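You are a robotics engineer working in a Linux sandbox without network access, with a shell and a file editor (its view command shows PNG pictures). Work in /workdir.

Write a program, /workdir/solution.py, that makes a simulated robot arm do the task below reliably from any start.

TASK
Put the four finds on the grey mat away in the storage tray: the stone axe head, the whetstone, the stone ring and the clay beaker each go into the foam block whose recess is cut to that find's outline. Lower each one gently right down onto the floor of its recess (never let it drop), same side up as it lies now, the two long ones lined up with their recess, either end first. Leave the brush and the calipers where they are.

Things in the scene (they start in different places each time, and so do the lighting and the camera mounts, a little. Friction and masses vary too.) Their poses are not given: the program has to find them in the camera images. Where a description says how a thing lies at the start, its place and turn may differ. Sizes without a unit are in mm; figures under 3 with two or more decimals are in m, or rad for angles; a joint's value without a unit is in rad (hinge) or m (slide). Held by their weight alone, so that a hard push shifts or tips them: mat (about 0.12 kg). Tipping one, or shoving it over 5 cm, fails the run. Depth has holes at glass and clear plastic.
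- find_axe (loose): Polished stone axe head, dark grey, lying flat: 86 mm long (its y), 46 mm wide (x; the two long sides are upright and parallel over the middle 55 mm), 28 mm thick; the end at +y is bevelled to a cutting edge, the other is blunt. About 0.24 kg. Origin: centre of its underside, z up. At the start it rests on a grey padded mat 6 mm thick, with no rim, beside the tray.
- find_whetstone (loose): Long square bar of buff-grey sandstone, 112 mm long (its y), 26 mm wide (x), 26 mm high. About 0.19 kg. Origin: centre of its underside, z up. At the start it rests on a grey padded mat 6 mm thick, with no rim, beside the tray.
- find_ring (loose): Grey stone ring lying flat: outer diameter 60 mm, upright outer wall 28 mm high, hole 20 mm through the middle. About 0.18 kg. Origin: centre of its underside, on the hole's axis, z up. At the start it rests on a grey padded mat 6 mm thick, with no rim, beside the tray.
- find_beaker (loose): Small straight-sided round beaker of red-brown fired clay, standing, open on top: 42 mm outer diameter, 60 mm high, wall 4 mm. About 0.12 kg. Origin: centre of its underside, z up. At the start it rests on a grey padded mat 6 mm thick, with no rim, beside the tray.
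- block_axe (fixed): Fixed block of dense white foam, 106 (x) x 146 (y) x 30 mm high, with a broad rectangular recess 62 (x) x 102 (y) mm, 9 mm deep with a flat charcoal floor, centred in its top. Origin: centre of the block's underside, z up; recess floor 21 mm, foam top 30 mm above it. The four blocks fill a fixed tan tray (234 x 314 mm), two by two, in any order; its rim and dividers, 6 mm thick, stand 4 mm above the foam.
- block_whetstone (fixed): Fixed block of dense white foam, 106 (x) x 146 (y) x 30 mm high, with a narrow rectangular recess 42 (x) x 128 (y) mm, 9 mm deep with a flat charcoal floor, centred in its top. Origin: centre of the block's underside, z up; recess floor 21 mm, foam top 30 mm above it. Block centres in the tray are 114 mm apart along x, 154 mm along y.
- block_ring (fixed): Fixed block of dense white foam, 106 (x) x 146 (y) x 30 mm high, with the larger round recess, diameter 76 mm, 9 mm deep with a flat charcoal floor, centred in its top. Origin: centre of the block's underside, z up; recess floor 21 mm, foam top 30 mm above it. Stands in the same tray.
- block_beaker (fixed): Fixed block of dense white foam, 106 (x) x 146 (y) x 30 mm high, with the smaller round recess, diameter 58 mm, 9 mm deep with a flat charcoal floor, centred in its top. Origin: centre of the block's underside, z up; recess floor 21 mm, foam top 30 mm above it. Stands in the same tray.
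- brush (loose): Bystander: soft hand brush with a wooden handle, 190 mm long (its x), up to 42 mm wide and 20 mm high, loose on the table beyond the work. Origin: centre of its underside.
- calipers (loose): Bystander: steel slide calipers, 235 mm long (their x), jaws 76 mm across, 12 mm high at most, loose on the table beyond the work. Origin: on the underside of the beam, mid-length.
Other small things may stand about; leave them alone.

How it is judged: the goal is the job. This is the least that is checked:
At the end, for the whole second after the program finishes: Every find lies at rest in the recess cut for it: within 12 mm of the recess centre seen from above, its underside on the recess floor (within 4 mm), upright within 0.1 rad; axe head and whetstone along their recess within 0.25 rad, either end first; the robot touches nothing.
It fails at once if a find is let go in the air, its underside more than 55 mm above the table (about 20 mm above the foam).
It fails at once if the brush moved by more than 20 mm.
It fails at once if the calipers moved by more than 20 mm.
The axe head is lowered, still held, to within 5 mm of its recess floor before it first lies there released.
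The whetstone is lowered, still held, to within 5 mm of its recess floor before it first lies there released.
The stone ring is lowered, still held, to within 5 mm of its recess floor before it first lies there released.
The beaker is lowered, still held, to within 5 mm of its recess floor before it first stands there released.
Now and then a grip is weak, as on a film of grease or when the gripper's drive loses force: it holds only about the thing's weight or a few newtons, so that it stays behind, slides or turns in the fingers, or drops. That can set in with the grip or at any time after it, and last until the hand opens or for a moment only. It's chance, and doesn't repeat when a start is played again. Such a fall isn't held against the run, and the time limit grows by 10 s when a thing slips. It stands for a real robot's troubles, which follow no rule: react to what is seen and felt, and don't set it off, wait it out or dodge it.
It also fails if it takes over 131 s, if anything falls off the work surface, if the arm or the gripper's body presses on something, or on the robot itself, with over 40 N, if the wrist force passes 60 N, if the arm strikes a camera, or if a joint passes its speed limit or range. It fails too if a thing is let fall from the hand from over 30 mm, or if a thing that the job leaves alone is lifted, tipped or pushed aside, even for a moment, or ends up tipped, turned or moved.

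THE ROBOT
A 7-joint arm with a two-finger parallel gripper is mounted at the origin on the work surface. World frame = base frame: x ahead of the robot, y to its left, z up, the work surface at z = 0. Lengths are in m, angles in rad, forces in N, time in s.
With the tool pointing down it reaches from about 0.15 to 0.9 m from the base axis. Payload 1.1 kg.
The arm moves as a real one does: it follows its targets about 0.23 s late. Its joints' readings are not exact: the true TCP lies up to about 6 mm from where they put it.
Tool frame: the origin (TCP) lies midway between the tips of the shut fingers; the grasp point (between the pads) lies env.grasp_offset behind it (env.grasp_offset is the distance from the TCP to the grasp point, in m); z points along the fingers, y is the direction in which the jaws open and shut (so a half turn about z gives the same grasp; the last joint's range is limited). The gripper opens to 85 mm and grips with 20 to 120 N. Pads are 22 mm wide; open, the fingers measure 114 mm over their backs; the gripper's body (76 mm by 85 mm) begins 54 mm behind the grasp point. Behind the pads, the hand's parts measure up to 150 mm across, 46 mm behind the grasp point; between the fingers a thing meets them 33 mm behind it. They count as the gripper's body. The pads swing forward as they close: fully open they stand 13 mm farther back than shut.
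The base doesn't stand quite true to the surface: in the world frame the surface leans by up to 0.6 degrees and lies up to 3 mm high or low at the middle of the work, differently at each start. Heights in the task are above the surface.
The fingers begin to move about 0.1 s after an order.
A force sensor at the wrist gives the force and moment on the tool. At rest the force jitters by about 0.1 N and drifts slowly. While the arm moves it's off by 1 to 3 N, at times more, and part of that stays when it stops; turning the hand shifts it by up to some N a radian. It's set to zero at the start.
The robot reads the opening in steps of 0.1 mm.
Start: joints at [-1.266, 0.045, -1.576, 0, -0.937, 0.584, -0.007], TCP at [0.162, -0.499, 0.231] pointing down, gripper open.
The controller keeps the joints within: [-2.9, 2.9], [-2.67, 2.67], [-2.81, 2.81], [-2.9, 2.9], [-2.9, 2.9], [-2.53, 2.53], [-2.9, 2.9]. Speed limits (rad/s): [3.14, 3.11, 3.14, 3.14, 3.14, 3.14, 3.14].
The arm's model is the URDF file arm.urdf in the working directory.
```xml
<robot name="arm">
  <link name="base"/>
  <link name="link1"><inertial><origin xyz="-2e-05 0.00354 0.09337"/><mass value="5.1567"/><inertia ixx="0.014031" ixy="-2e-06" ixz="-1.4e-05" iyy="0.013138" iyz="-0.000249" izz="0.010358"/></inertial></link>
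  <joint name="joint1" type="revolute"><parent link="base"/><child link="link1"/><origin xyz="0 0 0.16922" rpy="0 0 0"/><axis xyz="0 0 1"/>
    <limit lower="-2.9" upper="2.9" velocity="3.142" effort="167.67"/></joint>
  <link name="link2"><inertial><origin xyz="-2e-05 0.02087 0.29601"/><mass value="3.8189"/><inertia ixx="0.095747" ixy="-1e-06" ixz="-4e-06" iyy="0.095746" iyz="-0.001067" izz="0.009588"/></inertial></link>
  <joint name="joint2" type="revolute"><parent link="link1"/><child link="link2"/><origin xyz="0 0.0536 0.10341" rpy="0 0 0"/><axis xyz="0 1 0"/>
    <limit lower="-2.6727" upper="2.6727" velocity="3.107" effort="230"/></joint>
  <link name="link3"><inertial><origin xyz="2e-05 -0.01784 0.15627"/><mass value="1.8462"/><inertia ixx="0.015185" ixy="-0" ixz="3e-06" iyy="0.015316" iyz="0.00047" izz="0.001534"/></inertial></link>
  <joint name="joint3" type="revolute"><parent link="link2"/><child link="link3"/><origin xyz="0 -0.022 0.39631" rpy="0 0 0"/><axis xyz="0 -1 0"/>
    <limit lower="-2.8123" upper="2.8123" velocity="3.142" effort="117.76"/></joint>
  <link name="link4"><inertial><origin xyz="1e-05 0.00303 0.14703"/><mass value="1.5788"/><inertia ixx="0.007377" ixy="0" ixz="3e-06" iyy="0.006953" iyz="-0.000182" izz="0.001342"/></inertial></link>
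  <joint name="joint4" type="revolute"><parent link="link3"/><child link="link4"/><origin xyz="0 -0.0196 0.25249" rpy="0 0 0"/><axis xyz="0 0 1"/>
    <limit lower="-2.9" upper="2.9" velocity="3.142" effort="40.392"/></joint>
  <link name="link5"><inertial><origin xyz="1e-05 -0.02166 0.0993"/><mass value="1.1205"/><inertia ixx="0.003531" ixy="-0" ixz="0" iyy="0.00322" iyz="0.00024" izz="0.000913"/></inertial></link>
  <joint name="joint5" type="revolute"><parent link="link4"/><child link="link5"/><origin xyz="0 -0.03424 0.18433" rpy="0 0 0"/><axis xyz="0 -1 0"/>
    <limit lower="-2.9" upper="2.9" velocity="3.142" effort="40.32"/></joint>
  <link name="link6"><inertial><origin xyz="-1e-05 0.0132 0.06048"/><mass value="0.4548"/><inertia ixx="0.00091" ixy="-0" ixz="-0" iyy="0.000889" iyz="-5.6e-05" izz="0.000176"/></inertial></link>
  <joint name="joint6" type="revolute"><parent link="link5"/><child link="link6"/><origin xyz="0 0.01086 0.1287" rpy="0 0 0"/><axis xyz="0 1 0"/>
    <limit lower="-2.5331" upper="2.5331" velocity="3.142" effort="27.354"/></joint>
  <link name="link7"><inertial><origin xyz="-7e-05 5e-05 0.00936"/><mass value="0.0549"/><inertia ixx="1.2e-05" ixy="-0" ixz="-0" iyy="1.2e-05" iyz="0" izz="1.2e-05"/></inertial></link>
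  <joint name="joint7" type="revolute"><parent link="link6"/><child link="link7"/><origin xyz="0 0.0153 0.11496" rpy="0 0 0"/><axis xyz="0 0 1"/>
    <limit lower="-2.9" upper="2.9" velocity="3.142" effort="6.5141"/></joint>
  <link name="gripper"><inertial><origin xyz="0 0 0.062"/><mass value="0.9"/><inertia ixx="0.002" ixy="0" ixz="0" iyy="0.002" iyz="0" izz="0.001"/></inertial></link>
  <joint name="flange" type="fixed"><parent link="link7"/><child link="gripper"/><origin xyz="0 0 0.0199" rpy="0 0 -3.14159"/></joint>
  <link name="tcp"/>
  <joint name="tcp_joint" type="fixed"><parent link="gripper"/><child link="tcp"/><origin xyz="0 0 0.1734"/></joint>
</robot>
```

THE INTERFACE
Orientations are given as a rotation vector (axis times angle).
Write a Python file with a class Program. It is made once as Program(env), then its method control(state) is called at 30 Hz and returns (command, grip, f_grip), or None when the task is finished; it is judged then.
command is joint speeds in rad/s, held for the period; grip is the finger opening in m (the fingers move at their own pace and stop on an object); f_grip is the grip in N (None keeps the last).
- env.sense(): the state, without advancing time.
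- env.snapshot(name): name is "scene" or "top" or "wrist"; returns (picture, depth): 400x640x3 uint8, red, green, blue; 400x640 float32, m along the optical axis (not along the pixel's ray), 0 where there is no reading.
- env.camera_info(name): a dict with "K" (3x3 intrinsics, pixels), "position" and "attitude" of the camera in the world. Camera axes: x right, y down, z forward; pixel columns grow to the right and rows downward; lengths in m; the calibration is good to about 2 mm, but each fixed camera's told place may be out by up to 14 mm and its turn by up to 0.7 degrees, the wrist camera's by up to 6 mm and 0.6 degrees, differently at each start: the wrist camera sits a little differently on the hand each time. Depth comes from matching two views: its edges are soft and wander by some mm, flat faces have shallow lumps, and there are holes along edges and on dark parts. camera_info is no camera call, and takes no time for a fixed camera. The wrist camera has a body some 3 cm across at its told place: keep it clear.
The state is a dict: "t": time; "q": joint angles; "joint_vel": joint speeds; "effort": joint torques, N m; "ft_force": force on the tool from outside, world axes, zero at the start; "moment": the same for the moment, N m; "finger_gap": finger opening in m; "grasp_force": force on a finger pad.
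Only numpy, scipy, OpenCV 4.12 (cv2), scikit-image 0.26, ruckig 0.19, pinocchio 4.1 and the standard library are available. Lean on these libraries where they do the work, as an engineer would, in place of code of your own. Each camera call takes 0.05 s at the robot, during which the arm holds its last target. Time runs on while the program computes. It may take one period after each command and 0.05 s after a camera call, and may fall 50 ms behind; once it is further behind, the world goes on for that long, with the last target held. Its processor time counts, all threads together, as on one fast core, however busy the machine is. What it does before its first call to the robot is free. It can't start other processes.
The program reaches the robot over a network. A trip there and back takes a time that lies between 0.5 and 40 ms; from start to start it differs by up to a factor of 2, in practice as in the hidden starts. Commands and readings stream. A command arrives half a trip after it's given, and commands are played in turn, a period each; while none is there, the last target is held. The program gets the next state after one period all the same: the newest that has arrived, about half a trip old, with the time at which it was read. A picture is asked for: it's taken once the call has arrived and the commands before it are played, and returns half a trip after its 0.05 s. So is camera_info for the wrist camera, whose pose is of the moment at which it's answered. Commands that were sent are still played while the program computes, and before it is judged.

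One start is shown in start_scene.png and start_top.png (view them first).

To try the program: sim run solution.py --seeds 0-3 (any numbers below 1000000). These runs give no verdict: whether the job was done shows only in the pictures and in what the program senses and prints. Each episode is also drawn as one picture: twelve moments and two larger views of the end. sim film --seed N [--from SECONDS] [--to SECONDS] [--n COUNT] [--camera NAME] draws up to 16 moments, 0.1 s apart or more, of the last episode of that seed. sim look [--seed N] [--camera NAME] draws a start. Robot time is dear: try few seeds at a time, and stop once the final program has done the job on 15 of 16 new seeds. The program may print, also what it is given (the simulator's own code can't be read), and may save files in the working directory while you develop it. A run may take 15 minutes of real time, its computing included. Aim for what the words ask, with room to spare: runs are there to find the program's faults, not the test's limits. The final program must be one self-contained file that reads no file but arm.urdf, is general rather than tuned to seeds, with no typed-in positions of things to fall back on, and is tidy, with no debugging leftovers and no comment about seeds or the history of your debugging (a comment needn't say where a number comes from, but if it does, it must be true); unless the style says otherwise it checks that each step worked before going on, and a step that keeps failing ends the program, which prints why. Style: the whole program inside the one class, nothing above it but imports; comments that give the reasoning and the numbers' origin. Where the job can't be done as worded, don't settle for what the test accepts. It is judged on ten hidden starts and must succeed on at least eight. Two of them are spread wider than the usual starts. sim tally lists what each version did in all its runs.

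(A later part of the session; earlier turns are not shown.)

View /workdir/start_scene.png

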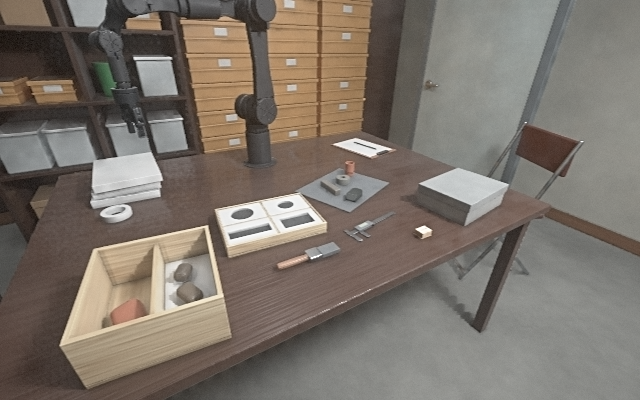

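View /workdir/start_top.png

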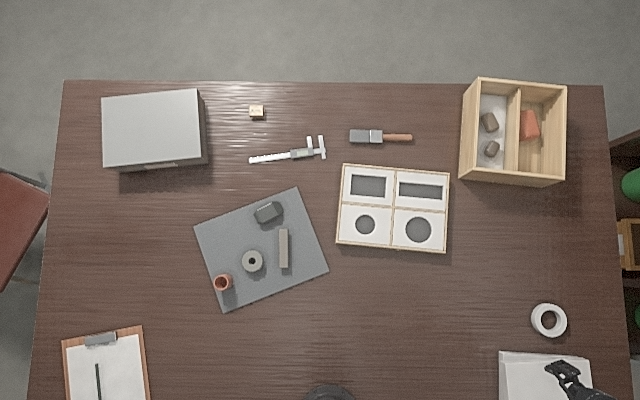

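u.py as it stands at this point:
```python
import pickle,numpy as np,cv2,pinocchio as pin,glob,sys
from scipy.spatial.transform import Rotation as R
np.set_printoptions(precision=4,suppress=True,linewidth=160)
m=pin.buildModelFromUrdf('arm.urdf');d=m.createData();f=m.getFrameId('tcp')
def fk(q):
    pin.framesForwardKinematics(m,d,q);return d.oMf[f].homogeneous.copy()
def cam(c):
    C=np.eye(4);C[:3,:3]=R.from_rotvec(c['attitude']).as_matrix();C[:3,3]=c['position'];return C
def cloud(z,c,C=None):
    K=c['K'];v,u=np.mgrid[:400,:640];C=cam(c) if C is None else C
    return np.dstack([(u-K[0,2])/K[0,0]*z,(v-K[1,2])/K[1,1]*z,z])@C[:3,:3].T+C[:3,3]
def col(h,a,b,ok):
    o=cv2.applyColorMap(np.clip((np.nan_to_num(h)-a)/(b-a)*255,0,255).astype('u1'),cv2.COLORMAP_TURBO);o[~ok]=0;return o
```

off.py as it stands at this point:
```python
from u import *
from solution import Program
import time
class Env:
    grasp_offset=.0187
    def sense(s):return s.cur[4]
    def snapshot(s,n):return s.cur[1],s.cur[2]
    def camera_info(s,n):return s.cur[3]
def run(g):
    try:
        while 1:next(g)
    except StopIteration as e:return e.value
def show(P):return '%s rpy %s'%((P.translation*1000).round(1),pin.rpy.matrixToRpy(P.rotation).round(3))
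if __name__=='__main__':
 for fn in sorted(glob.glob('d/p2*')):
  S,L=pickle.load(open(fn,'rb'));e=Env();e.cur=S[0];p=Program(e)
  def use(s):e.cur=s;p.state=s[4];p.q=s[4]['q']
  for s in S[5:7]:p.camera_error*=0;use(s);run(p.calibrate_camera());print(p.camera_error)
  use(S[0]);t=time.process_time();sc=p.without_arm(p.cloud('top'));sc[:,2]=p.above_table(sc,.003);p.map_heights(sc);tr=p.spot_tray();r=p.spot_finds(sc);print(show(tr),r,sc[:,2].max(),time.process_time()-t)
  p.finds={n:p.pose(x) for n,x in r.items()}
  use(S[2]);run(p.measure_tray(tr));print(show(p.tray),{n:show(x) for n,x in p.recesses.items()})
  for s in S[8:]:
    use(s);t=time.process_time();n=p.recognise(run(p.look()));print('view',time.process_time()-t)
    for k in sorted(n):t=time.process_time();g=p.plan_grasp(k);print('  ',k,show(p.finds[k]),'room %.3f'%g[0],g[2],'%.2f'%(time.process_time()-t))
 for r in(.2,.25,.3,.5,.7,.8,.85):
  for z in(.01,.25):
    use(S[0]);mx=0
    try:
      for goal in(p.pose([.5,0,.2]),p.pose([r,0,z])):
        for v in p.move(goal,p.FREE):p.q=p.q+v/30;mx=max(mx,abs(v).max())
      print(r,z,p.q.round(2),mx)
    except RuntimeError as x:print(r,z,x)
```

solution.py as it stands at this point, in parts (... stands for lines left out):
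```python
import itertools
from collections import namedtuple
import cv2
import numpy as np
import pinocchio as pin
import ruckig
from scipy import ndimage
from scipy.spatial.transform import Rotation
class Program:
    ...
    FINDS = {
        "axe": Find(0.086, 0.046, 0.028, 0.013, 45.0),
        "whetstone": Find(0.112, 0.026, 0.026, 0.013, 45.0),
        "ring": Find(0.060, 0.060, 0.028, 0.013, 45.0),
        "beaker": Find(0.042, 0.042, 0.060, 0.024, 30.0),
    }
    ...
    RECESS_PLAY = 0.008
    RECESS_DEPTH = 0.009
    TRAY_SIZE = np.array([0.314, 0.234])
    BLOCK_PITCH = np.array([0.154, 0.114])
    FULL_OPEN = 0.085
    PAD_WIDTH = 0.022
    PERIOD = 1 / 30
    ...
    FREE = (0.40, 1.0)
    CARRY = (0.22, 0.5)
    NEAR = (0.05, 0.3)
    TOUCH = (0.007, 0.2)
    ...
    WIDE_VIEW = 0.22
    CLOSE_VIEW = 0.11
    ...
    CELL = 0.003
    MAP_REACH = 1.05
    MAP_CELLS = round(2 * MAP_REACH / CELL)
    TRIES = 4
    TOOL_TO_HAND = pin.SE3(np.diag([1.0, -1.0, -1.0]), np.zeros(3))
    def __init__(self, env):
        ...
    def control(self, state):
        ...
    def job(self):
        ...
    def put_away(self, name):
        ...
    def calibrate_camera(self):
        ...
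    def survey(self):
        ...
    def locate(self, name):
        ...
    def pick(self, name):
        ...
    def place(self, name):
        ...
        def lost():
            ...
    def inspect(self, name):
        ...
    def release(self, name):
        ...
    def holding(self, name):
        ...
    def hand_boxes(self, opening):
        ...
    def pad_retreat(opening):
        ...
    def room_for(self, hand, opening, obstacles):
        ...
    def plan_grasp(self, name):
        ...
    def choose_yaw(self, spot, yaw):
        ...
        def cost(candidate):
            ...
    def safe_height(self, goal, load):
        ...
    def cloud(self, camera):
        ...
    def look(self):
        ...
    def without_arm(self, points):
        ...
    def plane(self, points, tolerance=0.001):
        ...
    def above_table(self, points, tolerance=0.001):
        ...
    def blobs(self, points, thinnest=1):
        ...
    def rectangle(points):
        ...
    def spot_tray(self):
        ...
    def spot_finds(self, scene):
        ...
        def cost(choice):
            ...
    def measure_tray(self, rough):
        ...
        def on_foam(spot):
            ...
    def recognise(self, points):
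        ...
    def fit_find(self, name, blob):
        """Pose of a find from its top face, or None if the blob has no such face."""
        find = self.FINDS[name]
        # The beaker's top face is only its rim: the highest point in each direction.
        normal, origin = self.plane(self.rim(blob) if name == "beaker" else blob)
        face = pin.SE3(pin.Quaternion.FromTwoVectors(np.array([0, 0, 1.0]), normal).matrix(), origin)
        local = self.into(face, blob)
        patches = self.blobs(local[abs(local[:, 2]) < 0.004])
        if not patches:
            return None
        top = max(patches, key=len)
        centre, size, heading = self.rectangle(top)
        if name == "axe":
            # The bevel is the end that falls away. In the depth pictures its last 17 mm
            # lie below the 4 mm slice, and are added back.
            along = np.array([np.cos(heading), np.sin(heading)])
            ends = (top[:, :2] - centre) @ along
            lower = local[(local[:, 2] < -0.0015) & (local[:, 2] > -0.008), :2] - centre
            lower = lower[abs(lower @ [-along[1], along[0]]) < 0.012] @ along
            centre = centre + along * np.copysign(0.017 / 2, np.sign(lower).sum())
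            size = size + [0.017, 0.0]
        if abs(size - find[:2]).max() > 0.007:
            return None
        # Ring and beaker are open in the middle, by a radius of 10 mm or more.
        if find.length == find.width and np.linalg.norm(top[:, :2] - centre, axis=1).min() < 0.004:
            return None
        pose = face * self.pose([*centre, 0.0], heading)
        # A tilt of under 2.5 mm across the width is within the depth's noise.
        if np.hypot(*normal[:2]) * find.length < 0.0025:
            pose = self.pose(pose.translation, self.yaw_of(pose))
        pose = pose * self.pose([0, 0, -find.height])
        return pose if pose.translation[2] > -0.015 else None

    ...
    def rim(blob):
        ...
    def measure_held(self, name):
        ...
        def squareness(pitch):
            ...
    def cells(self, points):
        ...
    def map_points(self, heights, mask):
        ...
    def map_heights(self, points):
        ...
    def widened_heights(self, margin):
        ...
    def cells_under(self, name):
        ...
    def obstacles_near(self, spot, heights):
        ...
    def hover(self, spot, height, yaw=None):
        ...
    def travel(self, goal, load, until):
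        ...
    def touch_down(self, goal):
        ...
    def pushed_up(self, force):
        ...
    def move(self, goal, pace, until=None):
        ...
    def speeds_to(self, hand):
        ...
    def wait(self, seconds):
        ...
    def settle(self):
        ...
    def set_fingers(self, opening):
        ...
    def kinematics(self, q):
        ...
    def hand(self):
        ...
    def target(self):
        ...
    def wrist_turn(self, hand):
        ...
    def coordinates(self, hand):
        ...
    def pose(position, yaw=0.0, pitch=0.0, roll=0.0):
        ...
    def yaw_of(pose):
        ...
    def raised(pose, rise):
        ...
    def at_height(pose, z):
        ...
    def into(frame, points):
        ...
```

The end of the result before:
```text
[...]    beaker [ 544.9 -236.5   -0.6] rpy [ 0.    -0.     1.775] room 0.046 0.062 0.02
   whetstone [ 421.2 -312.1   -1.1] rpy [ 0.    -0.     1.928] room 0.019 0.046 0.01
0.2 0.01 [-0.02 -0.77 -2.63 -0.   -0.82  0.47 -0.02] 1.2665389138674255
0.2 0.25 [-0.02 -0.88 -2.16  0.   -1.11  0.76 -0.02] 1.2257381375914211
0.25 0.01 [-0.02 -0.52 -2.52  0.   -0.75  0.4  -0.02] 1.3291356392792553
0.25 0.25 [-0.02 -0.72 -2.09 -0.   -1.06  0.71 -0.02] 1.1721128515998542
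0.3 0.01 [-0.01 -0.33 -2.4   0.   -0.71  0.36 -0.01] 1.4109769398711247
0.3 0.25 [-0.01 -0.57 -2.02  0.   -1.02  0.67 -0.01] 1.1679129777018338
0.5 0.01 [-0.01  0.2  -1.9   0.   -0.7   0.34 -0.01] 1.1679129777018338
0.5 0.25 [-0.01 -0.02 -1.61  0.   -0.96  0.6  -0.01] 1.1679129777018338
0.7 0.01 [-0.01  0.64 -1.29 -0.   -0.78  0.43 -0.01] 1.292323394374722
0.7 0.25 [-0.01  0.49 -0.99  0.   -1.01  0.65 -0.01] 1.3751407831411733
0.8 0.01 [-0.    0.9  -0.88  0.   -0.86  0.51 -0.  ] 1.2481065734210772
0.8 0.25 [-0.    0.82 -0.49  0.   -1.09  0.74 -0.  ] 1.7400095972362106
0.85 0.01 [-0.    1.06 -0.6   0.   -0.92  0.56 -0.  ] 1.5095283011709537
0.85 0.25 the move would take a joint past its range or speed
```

```bash
cd /workdir; python - <<'E'
s=open('solution.py').read()
a=s.index('        if name == "axe":\n            # The bevel');b=s.index('        if abs(size - find[:2]).max() > 0.007')
s=s[:a]+'''        if find.length > find.width:
            # Rounded corners let the rectangle wobble. The long sides do not: a high
            # moment across them is least at the true heading.
            spots = (top[:, :2] - centre) @ [1, 1j]
            heading = min(heading + np.linspace(-0.15, 0.15, 61),
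                          key=lambda h: np.linalg.norm((spots * np.exp(-1j * h)).imag, 8))
        if name == "axe":
            # The bevel is the end that juts out below the slice; in the depth pictures
            # it does so by 17 mm, which are added back.
            x, y, z = self.into(self.pose([*centre, 0.0], heading), local).T
            x = x[(abs(x) < 0.055) & (abs(y) < 0.012) & (z > -0.016)]
            jut = np.sum(x - np.clip(x, -size[0] / 2, size[0] / 2))
            centre = centre + np.copysign(0.017 / 2, jut) * np.array([np.cos(heading), np.sin(heading)])
            size = size + [0.017, 0.0]
'''+s[b:]
open('solution.py','w').write(s)
E
sed 's/^        if abs(size - find\[:2\]).max() > 0.007:/        if abs(size - find[:2]).max() < 0.012: print("      size",name,size,normal)\n&/' solution.py > sdbg.py; sed 's/from solution/from sdbg/' off.py > off2.py; python off2.py | grep -E "size|^   axe"
cat > hooks.py <<'E'

import pickle,zlib
Base=Program
def _show(P):return 'None' if P is None else '%s rpy %s'%((P.translation*1000).round(1),pin.rpy.matrixToRpy(P.rotation).round(3))
class _Env:
    def __init__(s,e,p):s.e=e;s.p=p;s.grasp_offset=e.grasp_offset;s.sense=e.sense;s.S=[]
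    def snapshot(s,n):s.last=s.e.snapshot(n);return s.last
    def camera_info(s,n):
        c=s.e.camera_info(n);s.S.append((n,*s.last,c,s.p.state));return c
class Program(Base):
    def __init__(s,env):
        np.set_printoptions(suppress=True,precision=4);s.L=[];super().__init__(_Env(env,s))
    def say(s,*a):print('%.1f #%d'%(s.state['t'],len(s.env.S)-1),*a)
    def control(s,st):
        try:r=super().control(st)
        except Exception:
            import traceback;print(traceback.format_exc());r=None
        s.L.append((st,s.q.copy(),s.grip))
        if r is None:
            fn='/workdir/d/r_%d.pkl'%(s.env.S[1][3]['position'][0]*1e6);print(fn,s.camera_error);pickle.dump((s.env.S,s.L),open(fn,'wb'))
        return r
    def measure_held(s,n):
        h=yield from super().measure_held(n)
        s.say('  held',_show(h),'gap %.1f F %.1f'%(s.state['finger_gap']*1e3,s.state['grasp_force']),'' if h is None else 'up %.1f'%(1e3*((s.hand()*h).translation[2]-s.recesses[n].translation[2])));return h
    def inspect(s,n):
        r=yield from super().inspect(n);s.say('INSP',n,_show(s.recesses[n].inverse()*s.finds[n]));return r
E
cat solution.py hooks.py > dev.py; sim run dev.py --seeds 1
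```

```text
      size axe [0.0836 0.0441] [ 0.009  -0.0005  1.    ]
      size axe [0.077 0.057] [0.0121 0.0029 0.9999]
      size ring [0.06  0.057] [0.0132 0.0035 0.9999]
      size whetstone [0.1104 0.0246] [0.0073 0.0052 1.    ]
   axe [486.2 152.7   2.6] rpy [ 0.   -0.    0.25] room 0.026 0.066 0.02
      size axe [0.0832 0.0436] [ 0.0074 -0.0173  0.9998]
      size beaker [0.0403 0.0393] [ 0.0101 -0.0049  0.9999]
      size whetstone [0.111  0.0254] [ 0.012  -0.006   0.9999]
   axe [487.2 149.4   3.7] rpy [ 0.  -0.   0.2] room 0.031 0.066 0.02
      size axe [0.0816 0.0438] [ 0.0078 -0.0005  1.    ]
      size axe [0.075  0.0579] [ 0.0139 -0.0032  0.9999]
      size ring [0.058  0.0579] [ 0.0149 -0.0017  0.9999]
      size beaker [0.0407 0.0392] [0.0178 0.0019 0.9998]
      size whetstone [0.1101 0.026 ] [-0.0002  0.0025  1.    ]
   axe [486.  151.4   3.1] rpy [ 0.    -0.     0.256] room 0.028 0.066 0.02
      size axe [0.0839 0.0453] [0.0035 0.0108 0.9999]
      size axe [0.0746 0.0566] [0.0114 0.0036 0.9999]
      size ring [0.0576 0.0566] [0.0117 0.0047 0.9999]
   axe [483.8 153.4   3.3] rpy [ 0.    -0.     0.259] room 0.025 0.066 0.02
      size whetstone [0.1098 0.0272] [0.0206 0.0021 0.9998]
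      size axe [0.0834 0.0445] [ 0.0039 -0.0067  1.    ]
      size axe [0.074  0.0567] [ 0.0062 -0.0058  1.    ]
      size ring [0.057  0.0567] [ 0.0067 -0.0055  1.    ]
      size beaker [0.0411 0.0391] [ 0.0016 -0.0046  1.    ]
   axe [ 514.4 -335.9   -1.3] rpy [ 0.    -0.     1.843] room 0.017 0.066 0.00
      size axe [0.0744 0.0566] [-0.0012 -0.0047  1.    ]
      size ring [0.0574 0.0566] [-0.0014 -0.0061  1.    ]
      size beaker [0.04   0.0392] [-0.0059 -0.0068  1.    ]
      size axe [0.0831 0.0443] [ 0.0078 -0.0123  0.9999]
      size beaker [0.0401 0.0392] [ 0.0029 -0.0059  1.    ]
   axe [ 514.2 -337.4   -1.8] rpy [ 0.    -0.     1.854] room 0.016 0.066 0.02
      size whetstone [0.1102 0.0245] [ 0.0071 -0.0014  1.    ]
      size axe [0.0835 0.0459] [ 0.0037 -0.0099  0.9999]
      size beaker [0.04   0.0394] [ 0.0035 -0.0085  1.    ]
   axe [ 513.6 -338.5   -1.3] rpy [ 0.    -0.     1.848] room 0.016 0.066 0.00
seed 1: ran (75.56 s, 1.31 s of it while the program computed)
  peaks (forces smoothed over 0.04 s; joint_speed as a share of its limit): {'wrist_N': 27.35, 'joint_speed': 0.4}
  printed:
    11.9 #5   held [ -1.2   0.  -12.2] rpy [0.   0.01 0.  ] gap 24.8 F 46.3 up -6.2
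    16.8 #6   held [ -1.3   0.  -12.7] rpy [0.   0.01 0.  ] gap 24.8 F 46.3 up 16.0
    20.6 #7   held [ -1.5   0.  -12.2] rpy [0.   0.02 0.  ] gap 24.8 F 48.0 up 0.0
    22.8 #8 INSP whetstone [-1.5 -1.9 -0.3] rpy [ 0.     0.    -0.003]
    29.7 #10   held [ -1.3   0.  -21.9] rpy [ 0. -0.  0.] gap 40.9 F 30.4 up -3.5
    33.8 #11   held [ -1.5   0.  -22.5] rpy [ 0. -0.  0.] gap 40.7 F 18.0 up 15.7
    37.3 #12   held [ -1.7   0.  -20.5] rpy [0.   0.01 0.  ] gap 40.7 F 18.0 up -0.9
    39.5 #13 INSP beaker [-0.7 -1.6 -0.5] rpy [ 0.    -0.     1.305]
    46.5 #15   held [-4.7  0.  -9.8] rpy [0.   0.01 0.  ] gap 44.8 F 46.1 up -4.4
    50.5 #16   held [ -5.    0.  -10.3] rpy [0.   0.01 0.  ] gap 44.8 F 46.1 up 15.7
    54.3 #17   held [ -7.1   0.  -10. ] rpy [0.   0.01 0.  ] gap 44.8 F 48.3 up 0.5
    56.5 #18 INSP axe [-4.2 -1.9  0.3] rpy [ 0.   -0.    0.01]
    63.5 #20   held [-2.   0.  -7.5] rpy [0.   0.01 0.  ] gap 58.4 F 48.4 up -3.9
    67.9 #21   held [-2.   0.  -7.9] rpy [0.   0.01 0.  ] gap 58.4 F 48.4 up 15.8
    71.7 #22   held [-2.3  0.  -7.6] rpy [0.   0.02 0.  ] gap 58.4 F 49.5 up 0.3
    73.9 #23 INSP ring [-0.1 -1.9  0.2] rpy [ 0.    0.   -1.26]
    All four finds are in their recesses.
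    /workdir/d/r_429580.pkl [-0.0015  0.004   0.001 ]
seed 1 drawn, picture: /workdir/pics/film_4_1.png
1 run
```

View /workdir/pics/film_4_1.png

```bash
cd /workdir; cat > v.py <<'E'
from u import *
S,L=pickle.load(open(sys.argv[1],'rb'))
o=[np.hstack([S[i][1][...,::-1],col(cloud(S[i][2],S[i][3])[...,2],-.01,.09,S[i][2]>0)]) for i in map(int,sys.argv[2:])]
cv2.imwrite('m.png',np.vstack(o))
E
cat > l.py <<'E'
from u import *
S,L=pickle.load(open(sys.argv[1],'rb'));a,b,n=map(float,sys.argv[2:])
for st,q,g in [l for l in L if a<l[0]['t']<b][::int(n)]:print('%.2f'%st['t'],(fk(q)[:3,3]*1e3).round(1),(fk(st['q'])[:3,3]*1e3).round(1),st['ft_force'].round(1),'%.1f %.1f %.1f'%(g*1e3,st['finger_gap']*1e3,st['grasp_force']))
E
python v.py d/r_429580.pkl 7 11 16 17; python l.py d/r_429580.pkl 19.6 21.4 2;echo; python l.py d/r_429580.pkl 28 38 10; python - <<'E'
from u import *
S,L=pickle.load(open('d/r_429580.pkl','rb'))
print([(round(st['t'],1),int(st['ft_force'][2])) for st,q,g in L[::2] if np.linalg.norm(st['ft_force'])>9])
E
```

View /workdir/m.png

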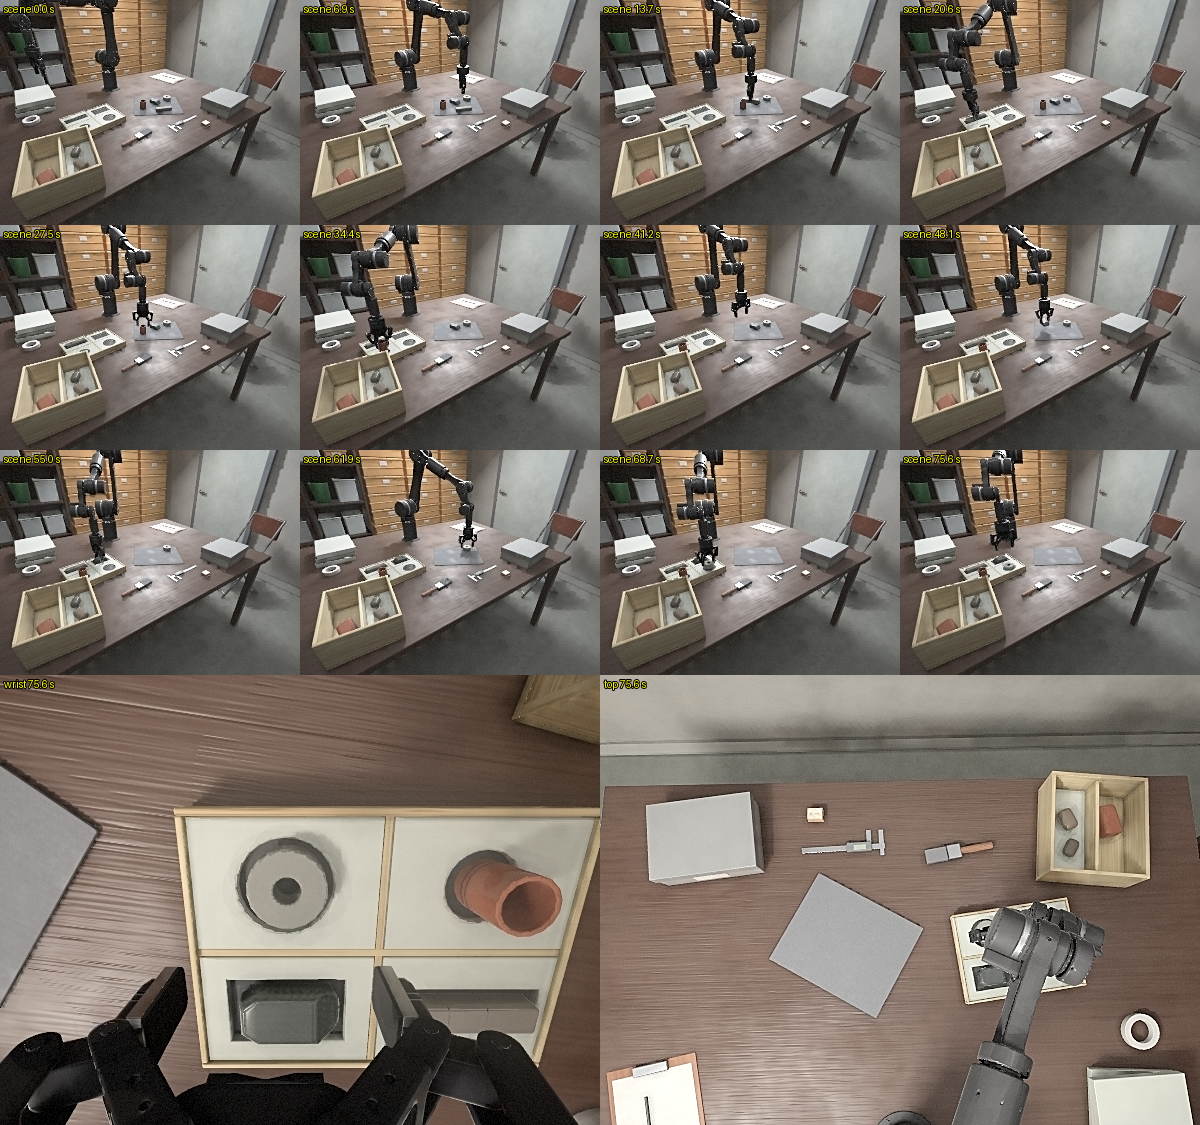

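```text
19.62 [ 442.5 -395.6   38.7] [ 443.  -396.    41.3] [-0.2 -0.1 -2.1] 0.0 24.8 46.3
19.68 [ 442.5 -395.6   38.2] [ 443.  -396.    40.8] [-0.6 -0.3 -2.2] 0.0 24.8 46.3
19.75 [ 442.5 -395.6   37.8] [ 443.  -396.    40.3] [-0.3 -0.5 -2.2] 0.0 24.8 46.3
19.82 [ 442.5 -395.6   37.3] [ 443.  -396.    39.9] [-0.  -0.3 -2.2] 0.0 24.8 46.3
19.88 [ 442.5 -395.6   36.8] [ 443.  -396.    39.4] [ 0.  -0.3 -2.3] 0.0 24.8 46.3
19.95 [ 442.5 -395.6   36.4] [ 443.  -396.    38.9] [-0.1 -0.1 -2.2] 0.0 24.8 46.3
20.02 [ 442.5 -395.6   35.9] [ 443.  -396.    38.4] [-0.2 -0.1 -2.3] 0.0 24.8 46.3
20.08 [ 442.5 -395.6   35.4] [ 443. -396.   38.] [-0.5 -0.1 -2.2] 0.0 24.8 46.3
20.15 [ 442.5 -395.6   35. ] [ 443.  -396.    37.5] [-0.4 -0.1 -2.3] 0.0 24.8 46.3
20.22 [ 442.5 -395.6   34.5] [ 443.1 -396.1   37.1] [-0.4  0.3 -0.6] 0.0 24.8 46.5
20.28 [ 442.5 -395.6   34.1] [ 443.1 -396.1   36.9] [-0.9  0.6  3.4] 0.0 24.8 47.0
20.35 [ 442.6 -395.6   34.1] [ 443.1 -396.2   36.9] [-1.1  1.3  6.5] 0.0 24.8 47.4
20.42 [ 442.5 -395.6   34.6] [ 443.1 -396.1   36.9] [-1.4  2.2  9.5] 0.0 24.8 47.8
20.48 [ 442.5 -395.6   36.2] [ 443.1 -396.2   36.9] [-1.8  2.5 10.8] 0.0 24.8 47.9
20.55 [ 442.6 -395.6   36.9] [ 443.1 -396.2   36.9] [-1.9  2.4 10.9] 0.0 24.8 48.0
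20.62 [ 442.6 -395.6   36.9] [ 443.1 -396.1   36.9] [-2.   2.4 11.1] 0.0 24.8 48.0
20.77 [ 442.6 -395.6   36.9] [ 443.1 -396.2   36.9] [-1.9  2.5 11. ] 40.0 24.8 48.0
20.84 [ 442.6 -395.6   36.9] [ 443.1 -396.2   36.9] [-1.9  2.5 11.1] 40.0 24.8 48.0
20.91 [ 442.6 -395.6   36.9] [ 443.1 -396.2   36.8] [-0.1 -0.8  0.1] 40.0 30.7 0.0
20.98 [ 442.6 -395.6   36.9] [ 443.1 -396.2   36.7] [ 0.3 -0.3  0.4] 40.0 39.4 0.0
21.04 [ 442.6 -395.6   36.9] [ 443.1 -396.1   36.7] [-0.2 -0.1  0.3] 40.0 40.0 0.0
21.11 [ 442.6 -395.6   36.9] [ 443.  -396.1   36.7] [-0.1 -0.1 -0.1] 40.0 40.0 0.0
21.18 [ 442.5 -395.6   37.1] [ 443.  -396.1   36.7] [ 0.1  0.1 -0.4] 40.0 40.0 0.0
21.24 [ 442.5 -395.6   38.8] [ 443.  -396.1   36.7] [ 0.3 -0.2 -0. ] 40.0 40.0 0.0
21.31 [ 442.5 -395.6   42.7] [ 443.  -396.1   36.7] [ 0.  -0.2 -0. ] 40.0 40.0 0.0
21.38 [ 442.5 -395.6   48.3] [ 443.  -396.1   36.7] [-0.  -0.3 -0.1] 40.0 40.0 0.0

28.03 [507.3  31.8  23.7] [507.8  31.7  29.5] [0.9 1.  0. ] 62.0 62.1 0.0
28.37 [507.3  31.8  23.7] [508.1  31.7  24.8] [ 1.   0.3 -0.2] 0.0 62.1 0.0
28.70 [507.3  31.8  23.7] [508.2  31.7  24.6] [-0.3  0.3  9.9] 0.0 40.9 30.5
29.03 [507.3  31.8  32.1] [508.2  31.7  24.6] [-0.4  0.5 10.2] 0.0 40.9 30.5
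29.37 [507.3  31.8  41.7] [505.4  31.6  32. ] [ 0.3  1.4 -1. ] 0.0 40.9 30.4
29.70 [507.3  31.8  41.7] [507.8  31.7  41.5] [ 0.7  0.7 -1.2] 0.0 40.9 30.4
30.18 [507.3  31.8  59.6] [507.5  31.7  43.9] [ 0.1  1.1 -1.5] 0.0 40.9 30.4
30.51 [507.3  31.6  69.6] [508.6  31.7  64.7] [ 0.9  0.5 -0.9] 0.0 40.7 18.0
30.84 [511.    1.   69.6] [508.3  27.3  69.8] [ 0.3  0.8 -0.7] 0.0 40.7 18.0
31.18 [519.5 -70.1  69.6] [515.  -14.8  73.4] [ 0.4  1.4 -0.4] 0.0 40.7 18.0
31.51 [ 528.3 -143.4   69.6] [523.6 -85.1  73.5] [-0.2  1.8 -0.5] 0.0 40.7 18.0
31.84 [ 537.1 -216.8   69.6] [ 532.2 -158.4   73.7] [ 0.6  0.7 -0.5] 0.0 40.7 18.0
32.17 [ 546.  -290.1   69.6] [ 540.8 -231.9   73.9] [ 0.5 -0.1 -1.9] 0.0 40.7 18.0
32.51 [ 554.1 -357.8   69.6] [ 549.5 -305.3   74.2] [ 1.2  0.4 -1.2] 0.0 40.7 18.0
32.84 [ 556.7 -379.4   69.6] [ 556.  -364.3   74. ] [ 0.5  1.1 -0.1] 0.0 40.7 18.0
33.17 [ 556.7 -379.4   60.8] [ 557.  -378.6   70.7] [ 0.2  1.5 -0.5] 0.0 40.7 18.0
33.51 [ 556.7 -379.4   60.1] [ 557.7 -379.9   63.5] [ 0.   1.5 -0.9] 0.0 40.7 18.0
33.84 [ 556.7 -379.4   60.1] [ 557.3 -380.    61.4] [ 0.3  1.8 -0.9] 0.0 40.7 18.0
34.27 [ 556.9 -379.4   60.2] [ 557.1 -379.9   61. ] [ 0.4  1.5 -1.1] 0.0 40.7 18.0
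34.60 [ 556.9 -379.4   57.9] [ 557.  -379.8   60.4] [ 0.3  1.5 -0.8] 0.0 40.7 18.0
34.93 [ 556.9 -379.4   55.6] [ 557.3 -380.1   58.3] [ 0.5  0.9 -0.7] 0.0 40.7 18.0
35.27 [ 556.9 -379.4   53.2] [ 557.4 -379.8   55.8] [ 0.3  1.5 -0.8] 0.0 40.7 18.0
35.60 [ 556.9 -379.4   50.9] [ 557.4 -379.8   53.5] [ 0.2  1.2 -0.6] 0.0 40.7 18.0
35.93 [ 556.9 -379.4   48.6] [ 557.4 -379.8   51.2] [ 0.3  1.4 -0.4] 0.0 40.7 18.0
36.27 [ 556.9 -379.4   46.2] [ 557.4 -379.8   48.8] [-0.1  1.6 -0.6] 0.0 40.7 18.0
36.60 [ 556.9 -379.4   43.9] [ 557.4 -379.9   46.5] [ 0.2  1.2 -0.9] 0.0 40.7 18.0
36.93 [ 556.9 -379.4   41.7] [ 557.4 -379.9   44.5] [0.1 2.3 2. ] 0.0 40.7 18.0
37.27 [ 556.9 -379.4   44. ] [ 557.5 -379.9   42.9] [0.2 2.  1.2] 56.0 40.7 18.0
37.68 [ 556.9 -379.4   44. ] [ 557.5 -379.9   42.9] [ 0.5  1.3 -0.2] 56.0 56.1 0.0
[(10.8, 17), (10.9, 11), (10.9, 12), (11.0, 12), (11.1, 12), (11.1, 12), (11.2, 12), (11.3, 12), (20.4, 10), (20.5, 10), (20.6, 11), (20.6, 10), (20.8, 11), (28.7, 9), (28.8, 9), (28.8, 9), (28.9, 9), (29.0, 9), (29.0, 10), (29.1, 9), (45.4, 18), (45.5, 20), (45.5, 20), (45.6, 20), (45.7, 20), (45.7, 20), (45.8, 20), (45.9, 14), (54.0, 9), (54.0, 13), (54.1, 16), (54.2, 17), (54.2, 17), (54.3, 17), (54.5, 17), (62.5, 32), (62.5, 27), (62.6, 27), (62.6, 27), (62.7, 27), (62.8, 27), (62.9, 24), (71.5, 10), (71.6, 11), (71.6, 11), (71.7, 11), (71.9, 11), (71.9, 11)]
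```

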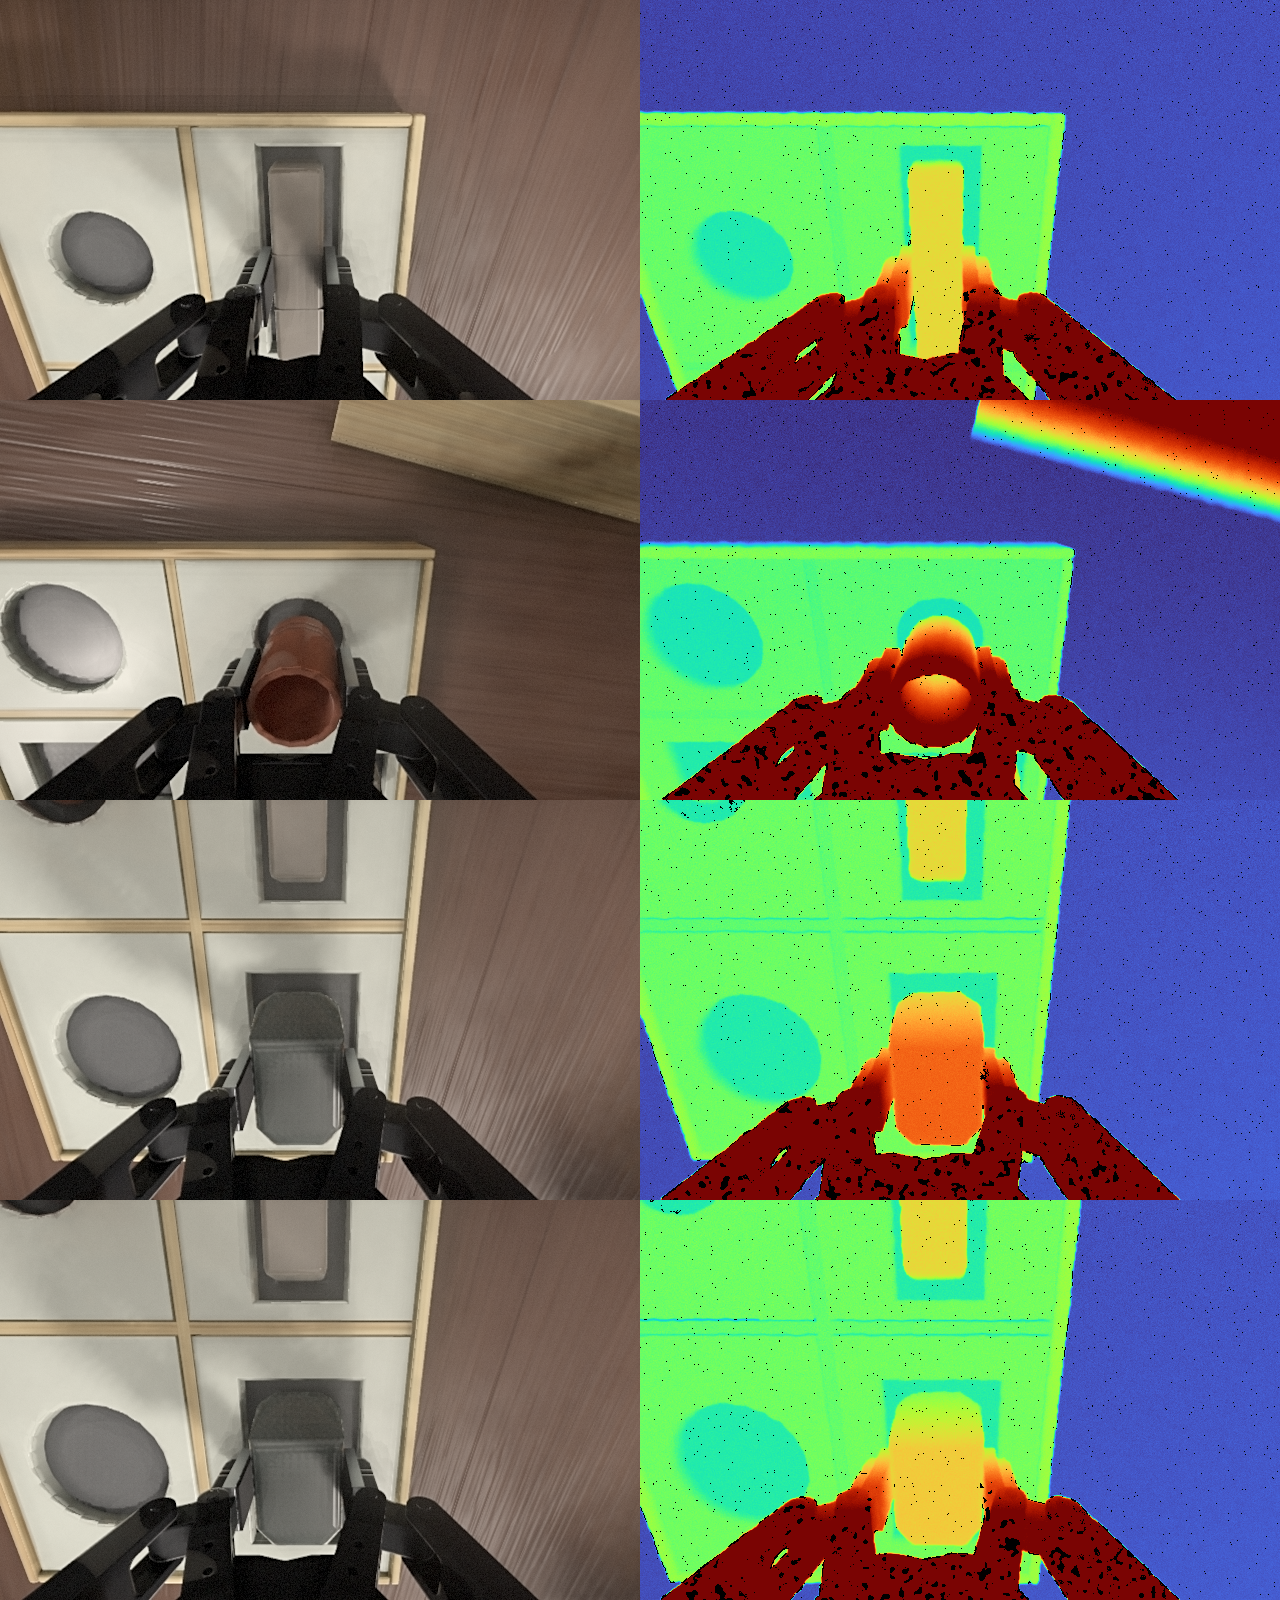

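```bash
cd /workdir; cat > a.py <<'E'
from off import *
S,L=pickle.load(open('d/r_429580.pkl','rb'));e=Env();e.cur=S[0];p=Program(e);p.camera_error=np.array([-.0015,.004,.001])
o=[]
for i in(14,15,16,18,4,5):
    e.cur=S[i];p.state=S[i][4];P=p.into(p.hand(),p.cloud('wrist'));P=P[(abs(P[:,1])<.005)&(abs(P[:,0])<.09)&(P[:,2]<.03)]
    t=np.percentile(P[:,2],98);im=np.full((330,1600,3),255,'u1')
    for g in range(-90,91,10):cv2.line(im,(800+g*8,0),(800+g*8,330),(200,200,200) if g else (0,0,255))
    for g in range(0,40,10):cv2.line(im,(0,20+g*8),(1600,20+g*8),(200,200,200))
    im[np.clip((20+(t-P[:,2])*8000).astype(int),0,329),(800+P[:,0]*8000).astype(int)]=0;o.append(cv2.erode(im,np.ones((2,2))));print(i,show(p.hand()))
cv2.imwrite('m.png',np.vstack(o))
E
python a.py
```

View /workdir/m.png

```text
14 [472.1 146.2 114.2] rpy [ 0.    -0.001  0.185]
15 [486.1 152.   30.1] rpy [-0.    -0.001  0.251]
16 [ 423.9 -247.    50.6] rpy [ 0.002 -0.001 -1.44 ]
18 [ 420.8 -225.6  134.9] rpy [ 0.   -0.   -1.44]
4 [605.4 120.9 112.3] rpy [-0.001 -0.     1.195]
5 [610.7 134.3  30.5] rpy [-0.001 -0.     1.192]
```

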